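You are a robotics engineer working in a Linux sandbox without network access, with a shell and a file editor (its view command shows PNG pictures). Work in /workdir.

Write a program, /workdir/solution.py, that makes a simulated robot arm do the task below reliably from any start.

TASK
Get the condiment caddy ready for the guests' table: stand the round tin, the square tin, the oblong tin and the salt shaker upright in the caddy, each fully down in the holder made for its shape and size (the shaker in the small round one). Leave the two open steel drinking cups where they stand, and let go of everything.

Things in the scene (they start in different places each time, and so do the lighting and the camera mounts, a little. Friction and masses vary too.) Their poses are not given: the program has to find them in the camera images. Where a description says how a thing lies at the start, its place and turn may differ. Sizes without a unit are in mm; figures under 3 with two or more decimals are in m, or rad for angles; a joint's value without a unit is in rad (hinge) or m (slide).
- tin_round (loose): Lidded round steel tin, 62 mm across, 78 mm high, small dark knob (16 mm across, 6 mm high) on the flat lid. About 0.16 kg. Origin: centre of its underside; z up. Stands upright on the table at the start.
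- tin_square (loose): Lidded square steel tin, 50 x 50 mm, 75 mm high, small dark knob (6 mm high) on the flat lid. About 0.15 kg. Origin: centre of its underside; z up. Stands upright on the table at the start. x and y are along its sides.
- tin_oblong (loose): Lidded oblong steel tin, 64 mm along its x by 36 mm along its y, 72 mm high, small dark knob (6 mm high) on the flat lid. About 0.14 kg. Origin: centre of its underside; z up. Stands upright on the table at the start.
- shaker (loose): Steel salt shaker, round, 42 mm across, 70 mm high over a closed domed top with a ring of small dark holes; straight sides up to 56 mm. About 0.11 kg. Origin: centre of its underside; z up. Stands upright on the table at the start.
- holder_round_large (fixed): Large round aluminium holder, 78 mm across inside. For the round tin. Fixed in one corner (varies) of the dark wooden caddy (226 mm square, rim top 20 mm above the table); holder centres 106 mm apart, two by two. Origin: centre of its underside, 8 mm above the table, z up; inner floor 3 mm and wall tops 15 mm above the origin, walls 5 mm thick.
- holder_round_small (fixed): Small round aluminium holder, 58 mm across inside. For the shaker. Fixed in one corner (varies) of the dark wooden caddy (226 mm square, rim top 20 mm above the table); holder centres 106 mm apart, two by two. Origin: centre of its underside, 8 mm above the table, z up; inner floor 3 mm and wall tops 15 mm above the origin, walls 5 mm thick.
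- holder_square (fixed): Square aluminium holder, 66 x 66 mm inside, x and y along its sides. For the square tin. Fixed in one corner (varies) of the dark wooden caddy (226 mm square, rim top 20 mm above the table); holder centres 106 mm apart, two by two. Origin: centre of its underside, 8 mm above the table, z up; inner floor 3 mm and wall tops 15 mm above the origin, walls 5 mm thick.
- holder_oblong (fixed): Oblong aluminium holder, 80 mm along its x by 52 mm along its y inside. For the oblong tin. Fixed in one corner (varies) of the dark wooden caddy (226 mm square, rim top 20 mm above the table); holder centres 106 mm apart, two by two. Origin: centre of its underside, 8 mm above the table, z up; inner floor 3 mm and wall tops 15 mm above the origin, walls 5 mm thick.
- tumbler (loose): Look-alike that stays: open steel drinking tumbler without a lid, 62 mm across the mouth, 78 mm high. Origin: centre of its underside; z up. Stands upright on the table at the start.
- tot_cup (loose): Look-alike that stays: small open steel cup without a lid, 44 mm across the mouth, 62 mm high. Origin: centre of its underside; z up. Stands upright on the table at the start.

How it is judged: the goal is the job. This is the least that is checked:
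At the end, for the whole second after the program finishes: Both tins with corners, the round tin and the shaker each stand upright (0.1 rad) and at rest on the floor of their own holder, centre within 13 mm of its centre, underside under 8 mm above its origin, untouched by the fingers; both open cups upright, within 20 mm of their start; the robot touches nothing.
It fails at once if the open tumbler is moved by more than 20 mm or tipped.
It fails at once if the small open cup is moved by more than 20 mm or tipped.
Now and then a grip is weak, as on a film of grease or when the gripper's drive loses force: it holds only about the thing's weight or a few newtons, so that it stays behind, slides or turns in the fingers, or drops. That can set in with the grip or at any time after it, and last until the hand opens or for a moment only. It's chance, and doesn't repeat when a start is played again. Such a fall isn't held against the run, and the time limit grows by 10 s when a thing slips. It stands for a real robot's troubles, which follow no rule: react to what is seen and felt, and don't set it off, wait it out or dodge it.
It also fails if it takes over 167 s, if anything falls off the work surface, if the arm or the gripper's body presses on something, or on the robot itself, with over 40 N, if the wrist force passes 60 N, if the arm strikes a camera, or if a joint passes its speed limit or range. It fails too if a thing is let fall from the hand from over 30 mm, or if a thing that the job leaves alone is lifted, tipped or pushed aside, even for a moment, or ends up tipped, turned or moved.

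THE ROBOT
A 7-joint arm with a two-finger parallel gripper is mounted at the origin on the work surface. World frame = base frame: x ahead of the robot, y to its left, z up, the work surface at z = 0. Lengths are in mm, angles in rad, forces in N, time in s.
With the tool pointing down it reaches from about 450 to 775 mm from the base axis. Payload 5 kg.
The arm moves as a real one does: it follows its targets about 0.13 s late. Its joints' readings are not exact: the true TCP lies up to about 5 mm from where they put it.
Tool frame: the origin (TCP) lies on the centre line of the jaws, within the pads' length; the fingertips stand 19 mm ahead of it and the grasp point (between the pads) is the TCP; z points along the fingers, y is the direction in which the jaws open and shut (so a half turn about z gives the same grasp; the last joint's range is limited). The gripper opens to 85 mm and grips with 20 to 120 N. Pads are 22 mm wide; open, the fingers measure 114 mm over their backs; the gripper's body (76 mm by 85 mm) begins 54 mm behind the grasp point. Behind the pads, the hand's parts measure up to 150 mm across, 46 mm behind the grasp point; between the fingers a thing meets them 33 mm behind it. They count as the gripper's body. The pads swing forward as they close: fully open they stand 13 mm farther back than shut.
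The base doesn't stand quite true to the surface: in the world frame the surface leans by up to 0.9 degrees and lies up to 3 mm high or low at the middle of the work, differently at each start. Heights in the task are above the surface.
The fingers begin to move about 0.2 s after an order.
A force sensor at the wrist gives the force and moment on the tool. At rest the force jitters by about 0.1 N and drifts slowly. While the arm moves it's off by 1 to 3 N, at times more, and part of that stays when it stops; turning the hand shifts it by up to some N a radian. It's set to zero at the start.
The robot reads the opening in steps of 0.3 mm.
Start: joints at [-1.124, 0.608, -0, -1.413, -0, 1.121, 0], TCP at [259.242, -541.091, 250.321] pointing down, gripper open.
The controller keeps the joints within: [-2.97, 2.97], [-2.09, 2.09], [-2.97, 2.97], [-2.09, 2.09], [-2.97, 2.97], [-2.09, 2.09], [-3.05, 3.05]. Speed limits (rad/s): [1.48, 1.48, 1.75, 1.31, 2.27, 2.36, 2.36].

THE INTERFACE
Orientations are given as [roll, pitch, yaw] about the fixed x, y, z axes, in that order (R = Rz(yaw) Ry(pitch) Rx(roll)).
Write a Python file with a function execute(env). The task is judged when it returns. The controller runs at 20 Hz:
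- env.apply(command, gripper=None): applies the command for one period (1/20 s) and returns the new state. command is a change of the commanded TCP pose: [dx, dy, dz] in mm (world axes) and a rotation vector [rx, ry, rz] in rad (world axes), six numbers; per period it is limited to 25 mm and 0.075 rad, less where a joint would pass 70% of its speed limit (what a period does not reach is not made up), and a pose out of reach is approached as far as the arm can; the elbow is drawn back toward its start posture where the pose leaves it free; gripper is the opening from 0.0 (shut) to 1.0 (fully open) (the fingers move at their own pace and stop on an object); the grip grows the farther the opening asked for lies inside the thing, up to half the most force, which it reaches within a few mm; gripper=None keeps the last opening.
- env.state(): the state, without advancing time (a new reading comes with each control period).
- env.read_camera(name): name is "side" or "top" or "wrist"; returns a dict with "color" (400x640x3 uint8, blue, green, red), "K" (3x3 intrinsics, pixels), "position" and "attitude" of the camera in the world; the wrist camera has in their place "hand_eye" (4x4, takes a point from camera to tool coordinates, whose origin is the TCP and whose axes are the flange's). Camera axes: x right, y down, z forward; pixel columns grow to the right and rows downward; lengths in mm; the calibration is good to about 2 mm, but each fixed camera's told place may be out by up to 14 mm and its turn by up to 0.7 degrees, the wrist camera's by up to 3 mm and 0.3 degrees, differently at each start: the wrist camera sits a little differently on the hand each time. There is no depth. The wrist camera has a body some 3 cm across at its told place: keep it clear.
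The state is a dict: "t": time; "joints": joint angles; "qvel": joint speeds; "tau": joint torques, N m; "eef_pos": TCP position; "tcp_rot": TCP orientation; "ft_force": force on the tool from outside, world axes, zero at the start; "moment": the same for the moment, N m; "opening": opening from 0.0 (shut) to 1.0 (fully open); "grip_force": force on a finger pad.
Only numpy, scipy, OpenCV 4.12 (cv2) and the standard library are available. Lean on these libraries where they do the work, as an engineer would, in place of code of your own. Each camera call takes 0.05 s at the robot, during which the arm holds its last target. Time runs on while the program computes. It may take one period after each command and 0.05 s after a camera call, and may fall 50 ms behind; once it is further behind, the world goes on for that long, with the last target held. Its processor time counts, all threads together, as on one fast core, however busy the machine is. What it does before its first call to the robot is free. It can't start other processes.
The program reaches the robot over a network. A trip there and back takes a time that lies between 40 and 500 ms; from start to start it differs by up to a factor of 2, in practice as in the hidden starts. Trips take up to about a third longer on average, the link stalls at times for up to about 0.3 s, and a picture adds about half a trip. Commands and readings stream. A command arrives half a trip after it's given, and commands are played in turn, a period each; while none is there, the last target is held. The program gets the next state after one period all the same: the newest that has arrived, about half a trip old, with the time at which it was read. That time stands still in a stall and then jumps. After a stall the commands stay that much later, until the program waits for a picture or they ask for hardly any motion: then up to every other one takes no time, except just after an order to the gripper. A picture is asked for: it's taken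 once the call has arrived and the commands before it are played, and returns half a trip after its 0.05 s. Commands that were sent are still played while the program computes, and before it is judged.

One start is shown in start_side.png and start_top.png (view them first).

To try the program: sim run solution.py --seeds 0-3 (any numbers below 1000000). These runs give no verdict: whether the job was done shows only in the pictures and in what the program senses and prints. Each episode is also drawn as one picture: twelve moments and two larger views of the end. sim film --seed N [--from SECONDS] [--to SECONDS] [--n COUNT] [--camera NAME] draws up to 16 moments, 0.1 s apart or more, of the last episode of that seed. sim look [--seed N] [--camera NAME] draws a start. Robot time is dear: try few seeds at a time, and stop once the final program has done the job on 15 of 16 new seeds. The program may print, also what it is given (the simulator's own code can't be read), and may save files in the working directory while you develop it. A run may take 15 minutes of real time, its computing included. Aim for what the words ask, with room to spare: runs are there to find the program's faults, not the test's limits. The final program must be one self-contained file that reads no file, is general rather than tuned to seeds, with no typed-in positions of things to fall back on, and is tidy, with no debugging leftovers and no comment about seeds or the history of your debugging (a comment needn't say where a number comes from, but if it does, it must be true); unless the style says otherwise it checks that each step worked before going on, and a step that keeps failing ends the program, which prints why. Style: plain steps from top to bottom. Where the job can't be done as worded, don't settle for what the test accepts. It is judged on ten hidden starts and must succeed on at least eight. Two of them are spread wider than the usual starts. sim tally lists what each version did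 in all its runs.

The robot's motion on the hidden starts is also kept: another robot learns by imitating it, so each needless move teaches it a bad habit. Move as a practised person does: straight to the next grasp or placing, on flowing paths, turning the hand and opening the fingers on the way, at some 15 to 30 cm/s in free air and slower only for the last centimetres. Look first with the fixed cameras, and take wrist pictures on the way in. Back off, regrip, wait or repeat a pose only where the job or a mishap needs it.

View /workdir/start_side.png

View /workdir/start_top.png

```bash
cd /workdir; ls -la; sim --help; sim run --help; sim look --help; sim film --help; nproc; python3 -c "import numpy,scipy,cv2;print(numpy.__version__,scipy.__version__,cv2.__version__)"
```

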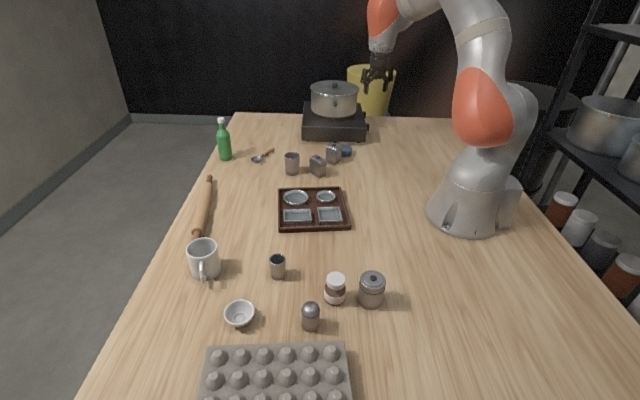

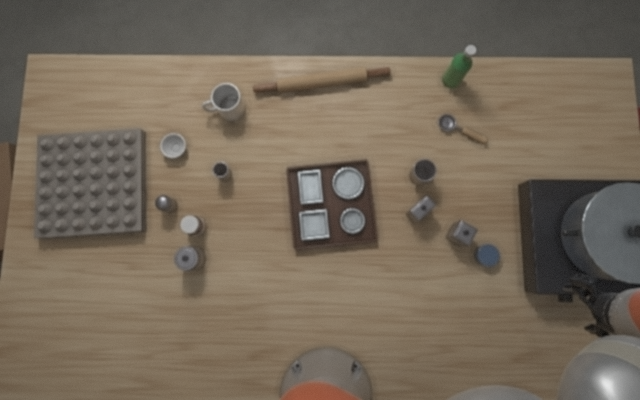

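```text
total 636
drwxr-xr-x  3 agent agent   4096 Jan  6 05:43 .
drwxr-xr-x 23 root  root    4096 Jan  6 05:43 ..
drwxr-xr-x  2 agent agent   4096 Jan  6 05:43 pics
-rw-r--r--  1 agent agent 338518 Jan  1  1970 start_side.png
-rw-r--r--  1 agent agent 298226 Jan  1  1970 start_top.png
usage: sim [-h] {run,look,film,tally} ...

positional arguments:
  {run,look,film,tally}

options:
  -h, --help            show this help message and exit
usage: sim run [-h] [--seeds SEEDS] [--film] program

positional arguments:
  program

options:
  -h, --help     show this help message and exit
  --seeds SEEDS
  --film
usage: sim look [-h] [--seed SEED] [--camera CAMERA]

options:
  -h, --help       show this help message and exit
  --seed SEED
  --camera CAMERA
usage: sim film [-h] [--seed SEED] [--from START] [--to STOP] [--n N]
                [--camera CAMERA]

options:
  -h, --help       show this help message and exit
  --seed SEED
  --from START
  --to STOP
  --n N
  --camera CAMERA
4
2.3.5 1.16.1 4.12.0
```

```bash
cd /workdir; for s in 1 2 3 4 5 6; do sim look --seed $s --camera top; sim look --seed $s --camera side; done; sim look --seed 1 --camera wrist; ls pics; sim tally
```

```text
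picture: /workdir/pics/look_1.png
picture: /workdir/pics/look_2.png
picture: /workdir/pics/look_3.png
picture: /workdir/pics/look_4.png
picture: /workdir/pics/look_5.png
picture: /workdir/pics/look_6.png
picture: /workdir/pics/look_7.png
picture: /workdir/pics/look_8.png
picture: /workdir/pics/look_9.png
picture: /workdir/pics/look_10.png
picture: /workdir/pics/look_11.png
picture: /workdir/pics/look_12.png
picture: /workdir/pics/look_13.png
look_1.png
look_10.png
look_11.png
look_12.png
look_13.png
look_2.png
look_3.png
look_4.png
look_5.png
look_6.png
look_7.png
look_8.png
look_9.png
no runs yet
```

```bash
cd /workdir; python3 -c "
import cv2,numpy as np
I=[cv2.imread(f'pics/look_{i}.png') for i in range(1,14)]
print([i.shape for i in I])
cv2.imwrite('m1.png',np.vstack([np.hstack(I[i:i+2]) for i in (0,2,4)]))
cv2.imwrite('m2.png',np.vstack([np.hstack(I[i:i+2]) for i in (6,8,10)]))
"
```

View /workdir/m1.png

View /workdir/m2.png

View /workdir/pics/look_13.png

```text
[(400, 640, 3), (400, 640, 3), (400, 640, 3), (400, 640, 3), (400, 640, 3), (400, 640, 3), (400, 640, 3), (400, 640, 3), (400, 640, 3), (400, 640, 3), (400, 640, 3), (400, 640, 3), (400, 640, 3)]
```

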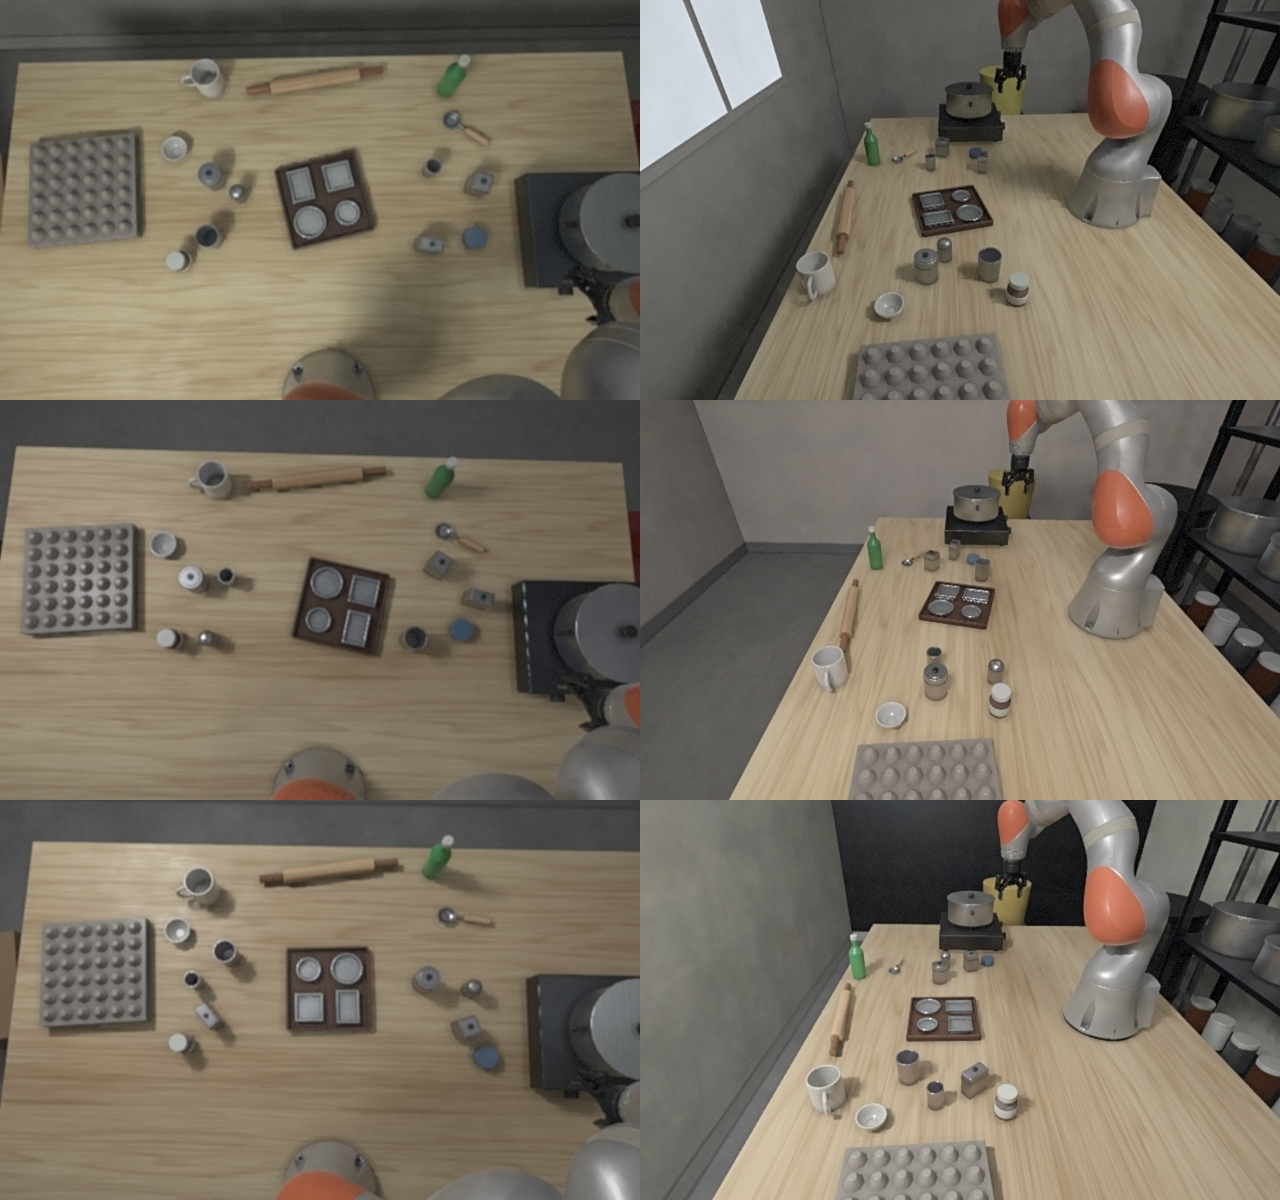

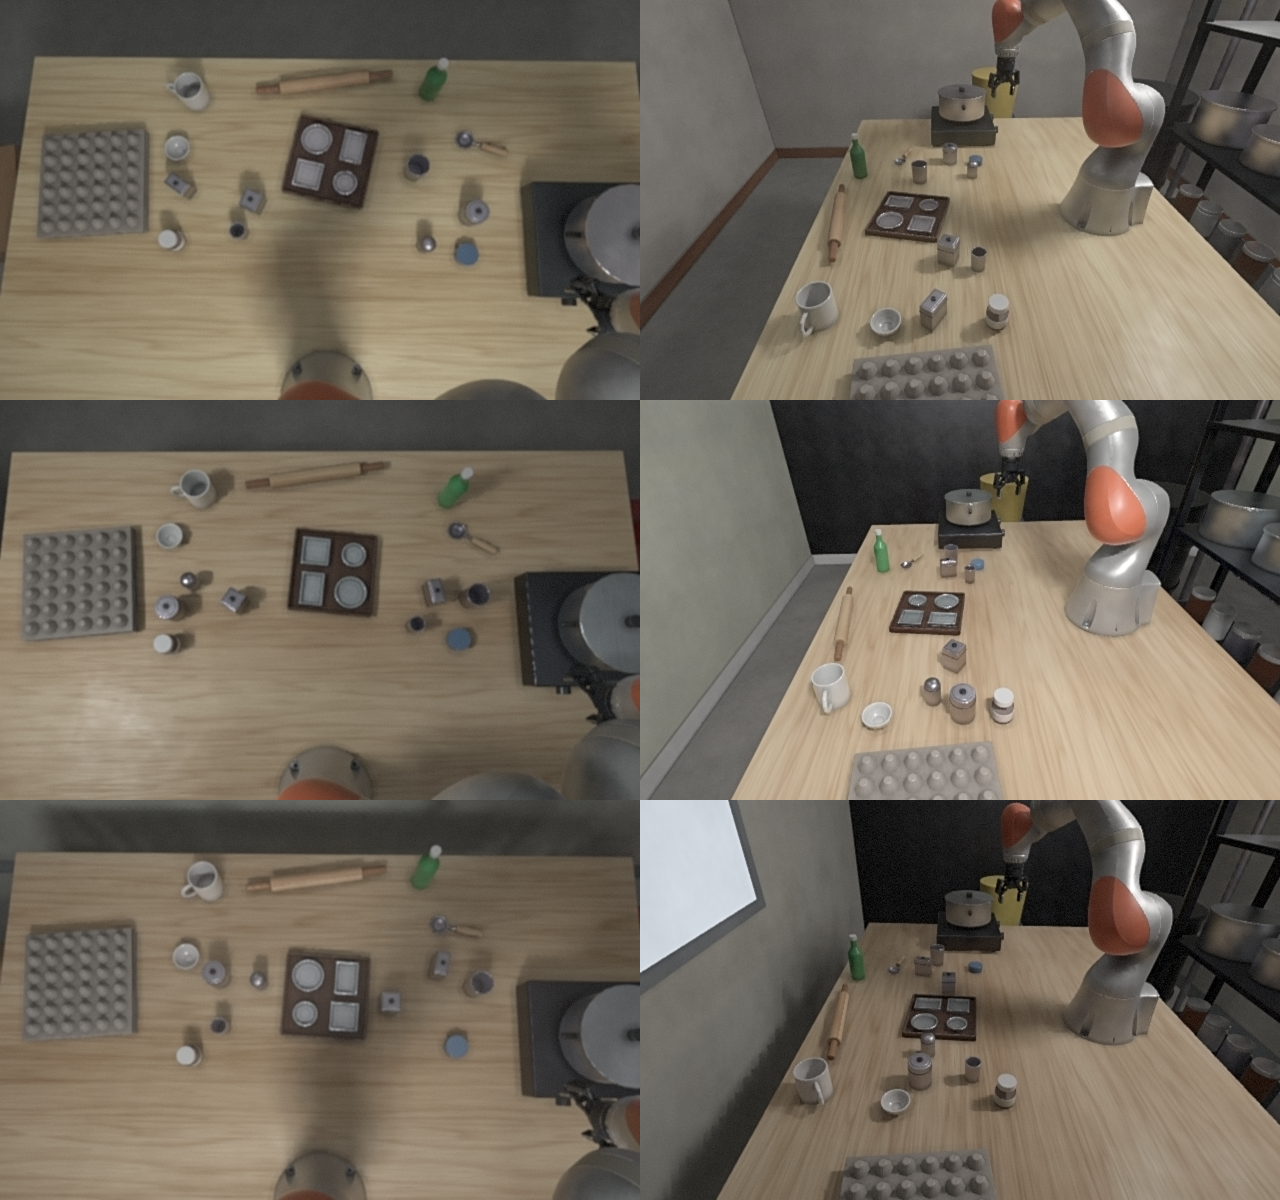

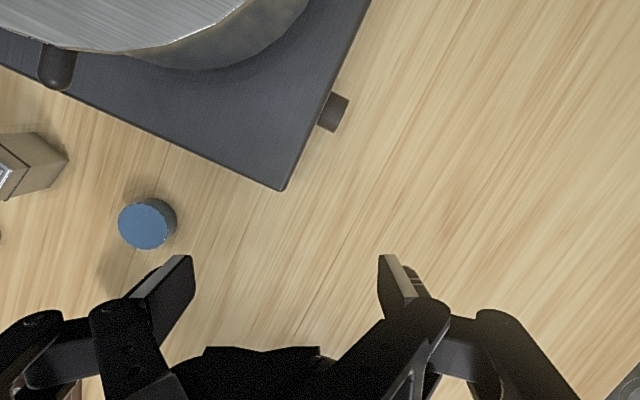

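```bash
cd /workdir; mkdir -p dev data; cat > dev/probe.py <<'E'
import numpy as np, pickle, time, os
def execute(env):
    np.set_printoptions(precision=3,suppress=True)
    s=env.state(); print(s)
    d={'s':s}
    for n in ('top','side','wrist'):
        d[n]=env.read_camera(n); print(n,env.state()['t'],{k:v for k,v in d[n].items() if k!='color'})
    k=len([f for f in os.listdir('/workdir/data') if f.startswith('p')])
    pickle.dump(d,open(f'/workdir/data/p{k}.pkl','wb'))
E
sim run dev/probe.py --seeds 0-1; ls data
```

```text
seed 0: ran (2.09 s)
  peaks (forces smoothed over 0.04 s; joint_speed as a share of its limit): {'wrist_N': 0.02, 'joint_speed': 0.0}
  printed:
    {'t': 0.0, 'joints': array([-1.124,  0.608,  0.   , -1.413,  0.   ,  1.121,  0.   ]), 'qvel': array([-0.004, -0.001, -0.003,  0.001,  0.002,  0.006,  0.001]), 'tau': array([ -0.19 , -58.005,  -0.623,  23.936,  -0.653,  -0.008,   0.006]), 'eef_pos': array([ 259.246, -541.094,  250.324]), 'tcp_rot': array([-3.142, -0.   , -1.124]), 'ft_force': array([0., 0., 0.]), 'moment': array([-0.003, -0.002, -0.004]), 'grip_force': 0.0, 'opening': 1.001592505854801}
    top 0.1833 {'K': array([[430.615,   0.   , 324.501],
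           [  0.   , 430.615, 198.739],
           [  0.   ,   0.   ,   1.   ]]), 'position': array([ 338.126,  -13.795, 1171.942]), 'attitude': array([-2.981,  0.007, -1.584])}
    side 0.45 {'K': array([[344.585,   0.   , 311.557],
           [  0.   , 344.585, 201.707],
           [  0.   ,   0.   ,   1.   ]]), 'position': array([519.125, 937.2  , 681.795]), 'attitude': array([-2.174, -0.023, -3.127])}
    wrist 0.7 {'K': array([[306.179,   0.   , 317.371],
           [  0.   , 306.179, 202.307],
           [  0.   ,   0.   ,   1.   ]]), 'hand_eye': array([[  -0.   ,   -0.962,   -0.273,   67.802],
           [   1.   ,    0.   ,   -0.001,   13.512],
           [   0.001,   -0.273,    0.962, -124.362],
           [   0.   ,    0.   ,    0.   ,    1.   ]])}
seed 1: ran (2.1 s)
  peaks (forces smoothed over 0.04 s; joint_speed as a share of its limit): {'wrist_N': 0.02, 'joint_speed': 0.0}
  printed:
    {'t': 0.0, 'joints': array([-1.124,  0.608,  0.   , -1.413,  0.   ,  1.121, -0.   ]), 'qvel': array([-0.003, -0.   ,  0.004,  0.003,  0.002,  0.002,  0.002]), 'tau': array([  0.686, -58.101,  -0.205,  23.898,  -0.609,   0.004,   0.006]), 'eef_pos': array([ 259.242, -541.087,  250.318]), 'tcp_rot': array([-3.142,  0.   , -1.124]), 'ft_force': array([0., 0., 0.]), 'moment': array([ 0.004, -0.009,  0.003]), 'grip_force': 0.0, 'opening': 1.001592505854801}
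    top 0.2 {'K': array([[430.615,   0.   , 324.501],
           [  0.   , 430.615, 198.739],
           [  0.   ,   0.   ,   1.   ]]), 'position': array([ 325.147,   10.556, 1186.283]), 'attitude': array([-2.984,  0.008, -1.591])}
    side 0.4333 {'K': array([[344.585,   0.   , 311.557],
           [  0.   , 344.585, 201.707],
           [  0.   ,   0.   ,   1.   ]]), 'position': array([527.264, 956.922, 685.598]), 'attitude': array([-2.169,  0.003,  3.124])}
    wrist 0.6917 {'K': array([[306.179,   0.   , 317.371],
           [  0.   , 306.179, 202.307],
           [  0.   ,   0.   ,   1.   ]]), 'hand_eye': array([[  -0.   ,   -0.962,   -0.273,   67.802],
           [   1.   ,    0.   ,   -0.001,   13.514],
           [   0.001,   -0.273,    0.962, -124.36 ],
           [   0.   ,    0.   ,    0.   ,    1.   ]])}
2 run
p0.pkl
p1.pkl
```

```bash
cd /workdir; cat > dev/probe.py <<'E'
import numpy as np, pickle, os
def execute(env):
    d={'s':env.state()}
    for n in ('top','side','wrist'):
        d[n]=env.read_camera(n)
    print(env.state()['t'])
    k=len([f for f in os.listdir('/workdir/data') if f.startswith('p')])
    pickle.dump(d,open(f'/workdir/data/p{k}.pkl','wb'))
E
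sim run dev/probe.py --seeds 2-19 | grep -v peaks | paste - - - ; ls data
python3 -c "
import cv2,numpy as np,pickle
T=[pickle.load(open(f'data/p{i}.pkl','rb')) for i in range(20)]
for k in range(2):
  I=[cv2.resize(t['top']['color'][90:300,130:530],None,fx=2,fy=2,interpolation=cv2.INTER_CUBIC) for t in T[k*10:k*10+10]]
  cv2.imwrite(f'm{k+1}.png',np.vstack([np.hstack(I[i:i+2]) for i in range(0,10,2)]))
"
```

View /workdir/m1.png

View /workdir/m2.png

```text
seed 2: ran (2.43 s)	  printed:	    1.0167
seed 3: ran (2.53 s)	  printed:	    1.0583
seed 4: ran (2.17 s)	  printed:	    0.8
seed 5: ran (2.68 s)	  printed:	    1.2583
seed 6: ran (2.72 s)	  printed:	    1.2917
seed 7: ran (2.08 s)	  printed:	    0.7167
seed 8: ran (2.68 s)	  printed:	    1.25
seed 9: ran (2.43 s)	  printed:	    1.025
seed 10: ran (2.32 s)	  printed:	    0.9083
seed 11: ran (2.21 s)	  printed:	    0.8083
seed 12: ran (2.52 s)	  printed:	    1.1
seed 13: ran (2.17 s)	  printed:	    0.8
seed 14: ran (2.47 s)	  printed:	    1.05
seed 15: ran (2.23 s)	  printed:	    0.825
seed 16: ran (2.44 s)	  printed:	    1.0333
seed 17: ran (2.73 s)	  printed:	    1.2917
seed 18: ran (2.2 s)	  printed:	    0.825
seed 19: ran (2.29 s)	  printed:	    0.8583
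18 run		
p0.pkl
p1.pkl
p10.pkl
p11.pkl
p12.pkl
p13.pkl
p14.pkl
p15.pkl
p16.pkl
p17.pkl
p18.pkl
p19.pkl
p2.pkl
p3.pkl
p4.pkl
p5.pkl
p6.pkl
p7.pkl
p8.pkl
p9.pkl
```

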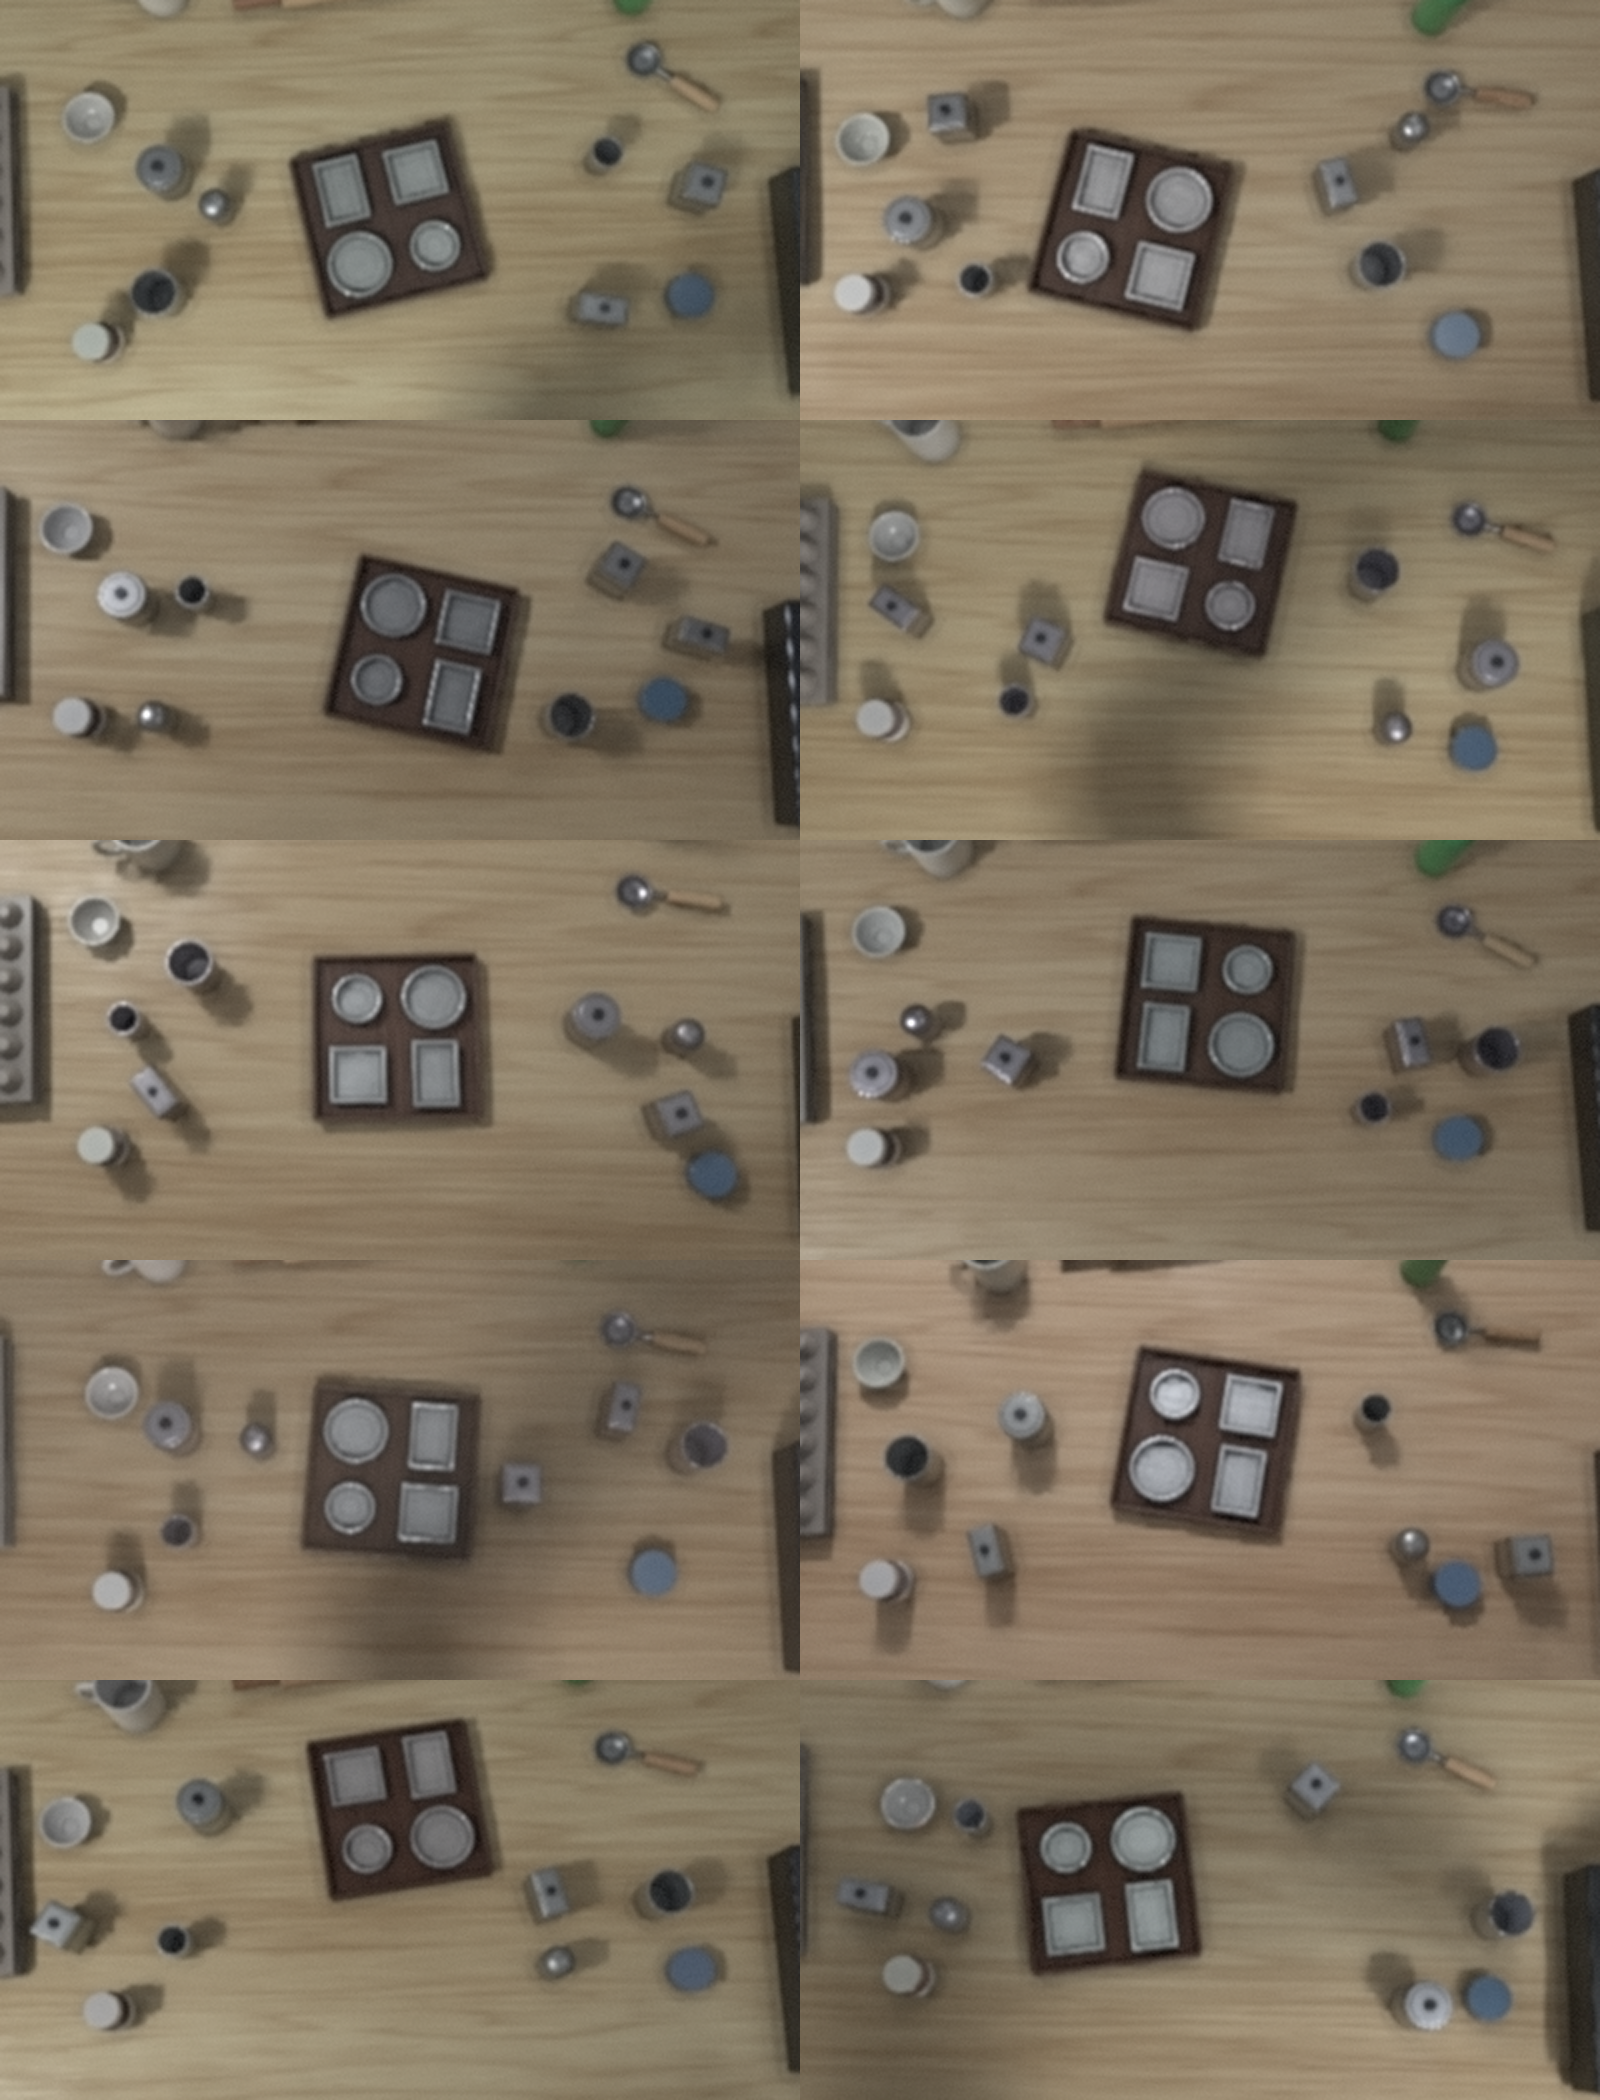

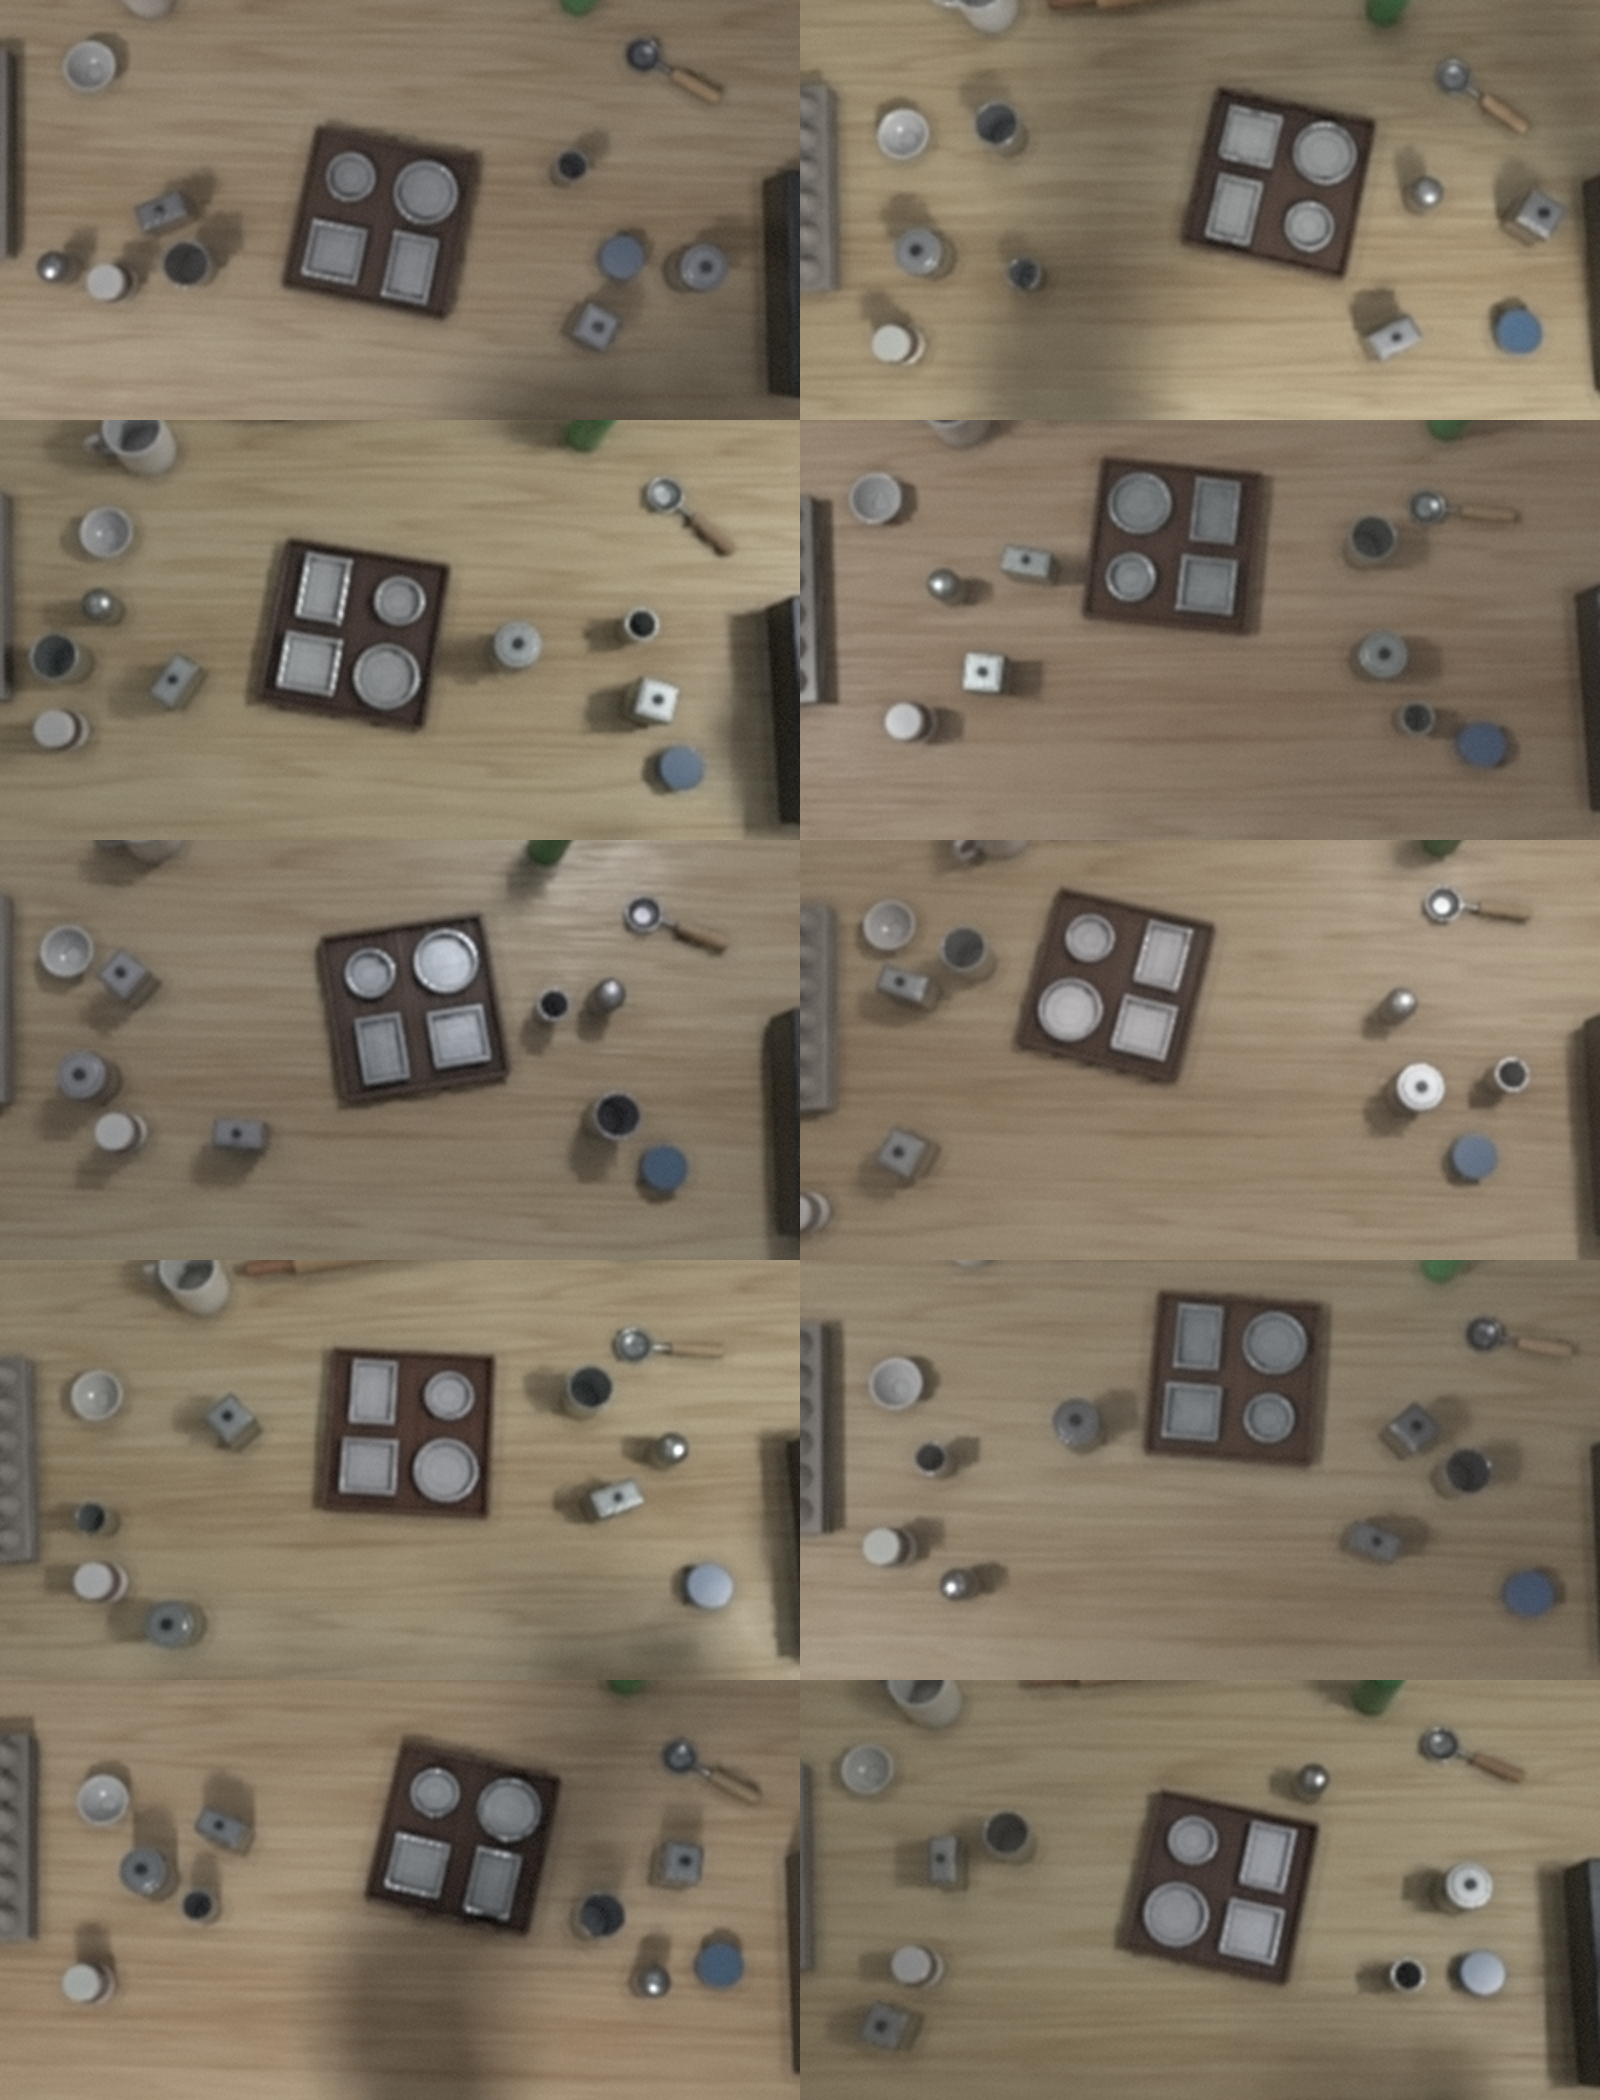

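```bash
cd /workdir; cat > dev/chroma.py <<'E'
import cv2,numpy as np,pickle
T=[pickle.load(open(f'data/p{i}.pkl','rb')) for i in range(20)]
def ch(c):
    f=cv2.GaussianBlur(c.astype(np.float32),(0,0),0.7)+4
    g=np.log(f[...,0]/f[...,2]); w=np.median(g[90:300,130:530])
    return (g-w)/-w, w
I=[]
for t in T:
    g,w=ch(t['top']['color']); print(round(w,2),end=' ')
    I.append(cv2.applyColorMap(cv2.resize(np.clip((g[90:300,130:530]+.3)*140,0,255).astype(np.uint8),None,fx=1.3,fy=1.3),cv2.COLORMAP_JET))
I.append(I[0]*0)
cv2.imwrite('m1.png',np.vstack([np.hstack(I[i:i+3]) for i in range(0,21,3)]))
I=[cv2.resize(t['side']['color'][120:370,170:430],None,fx=2,fy=2,interpolation=cv2.INTER_CUBIC) for t in T[:9]]
cv2.imwrite('m2.png',np.vstack([np.hstack(I[i:i+3]) for i in range(0,9,3)]))
E
python3 dev/chroma.py
```

View /workdir/m1.png

View /workdir/m2.png

```text
-0.3 -0.3 -0.29 -0.31 -0.3 -0.29 -0.3 -0.31 -0.3 -0.29 -0.28 -0.3 -0.28 -0.29 -0.25 -0.29 -0.29 -0.27 -0.31 -0.29
```

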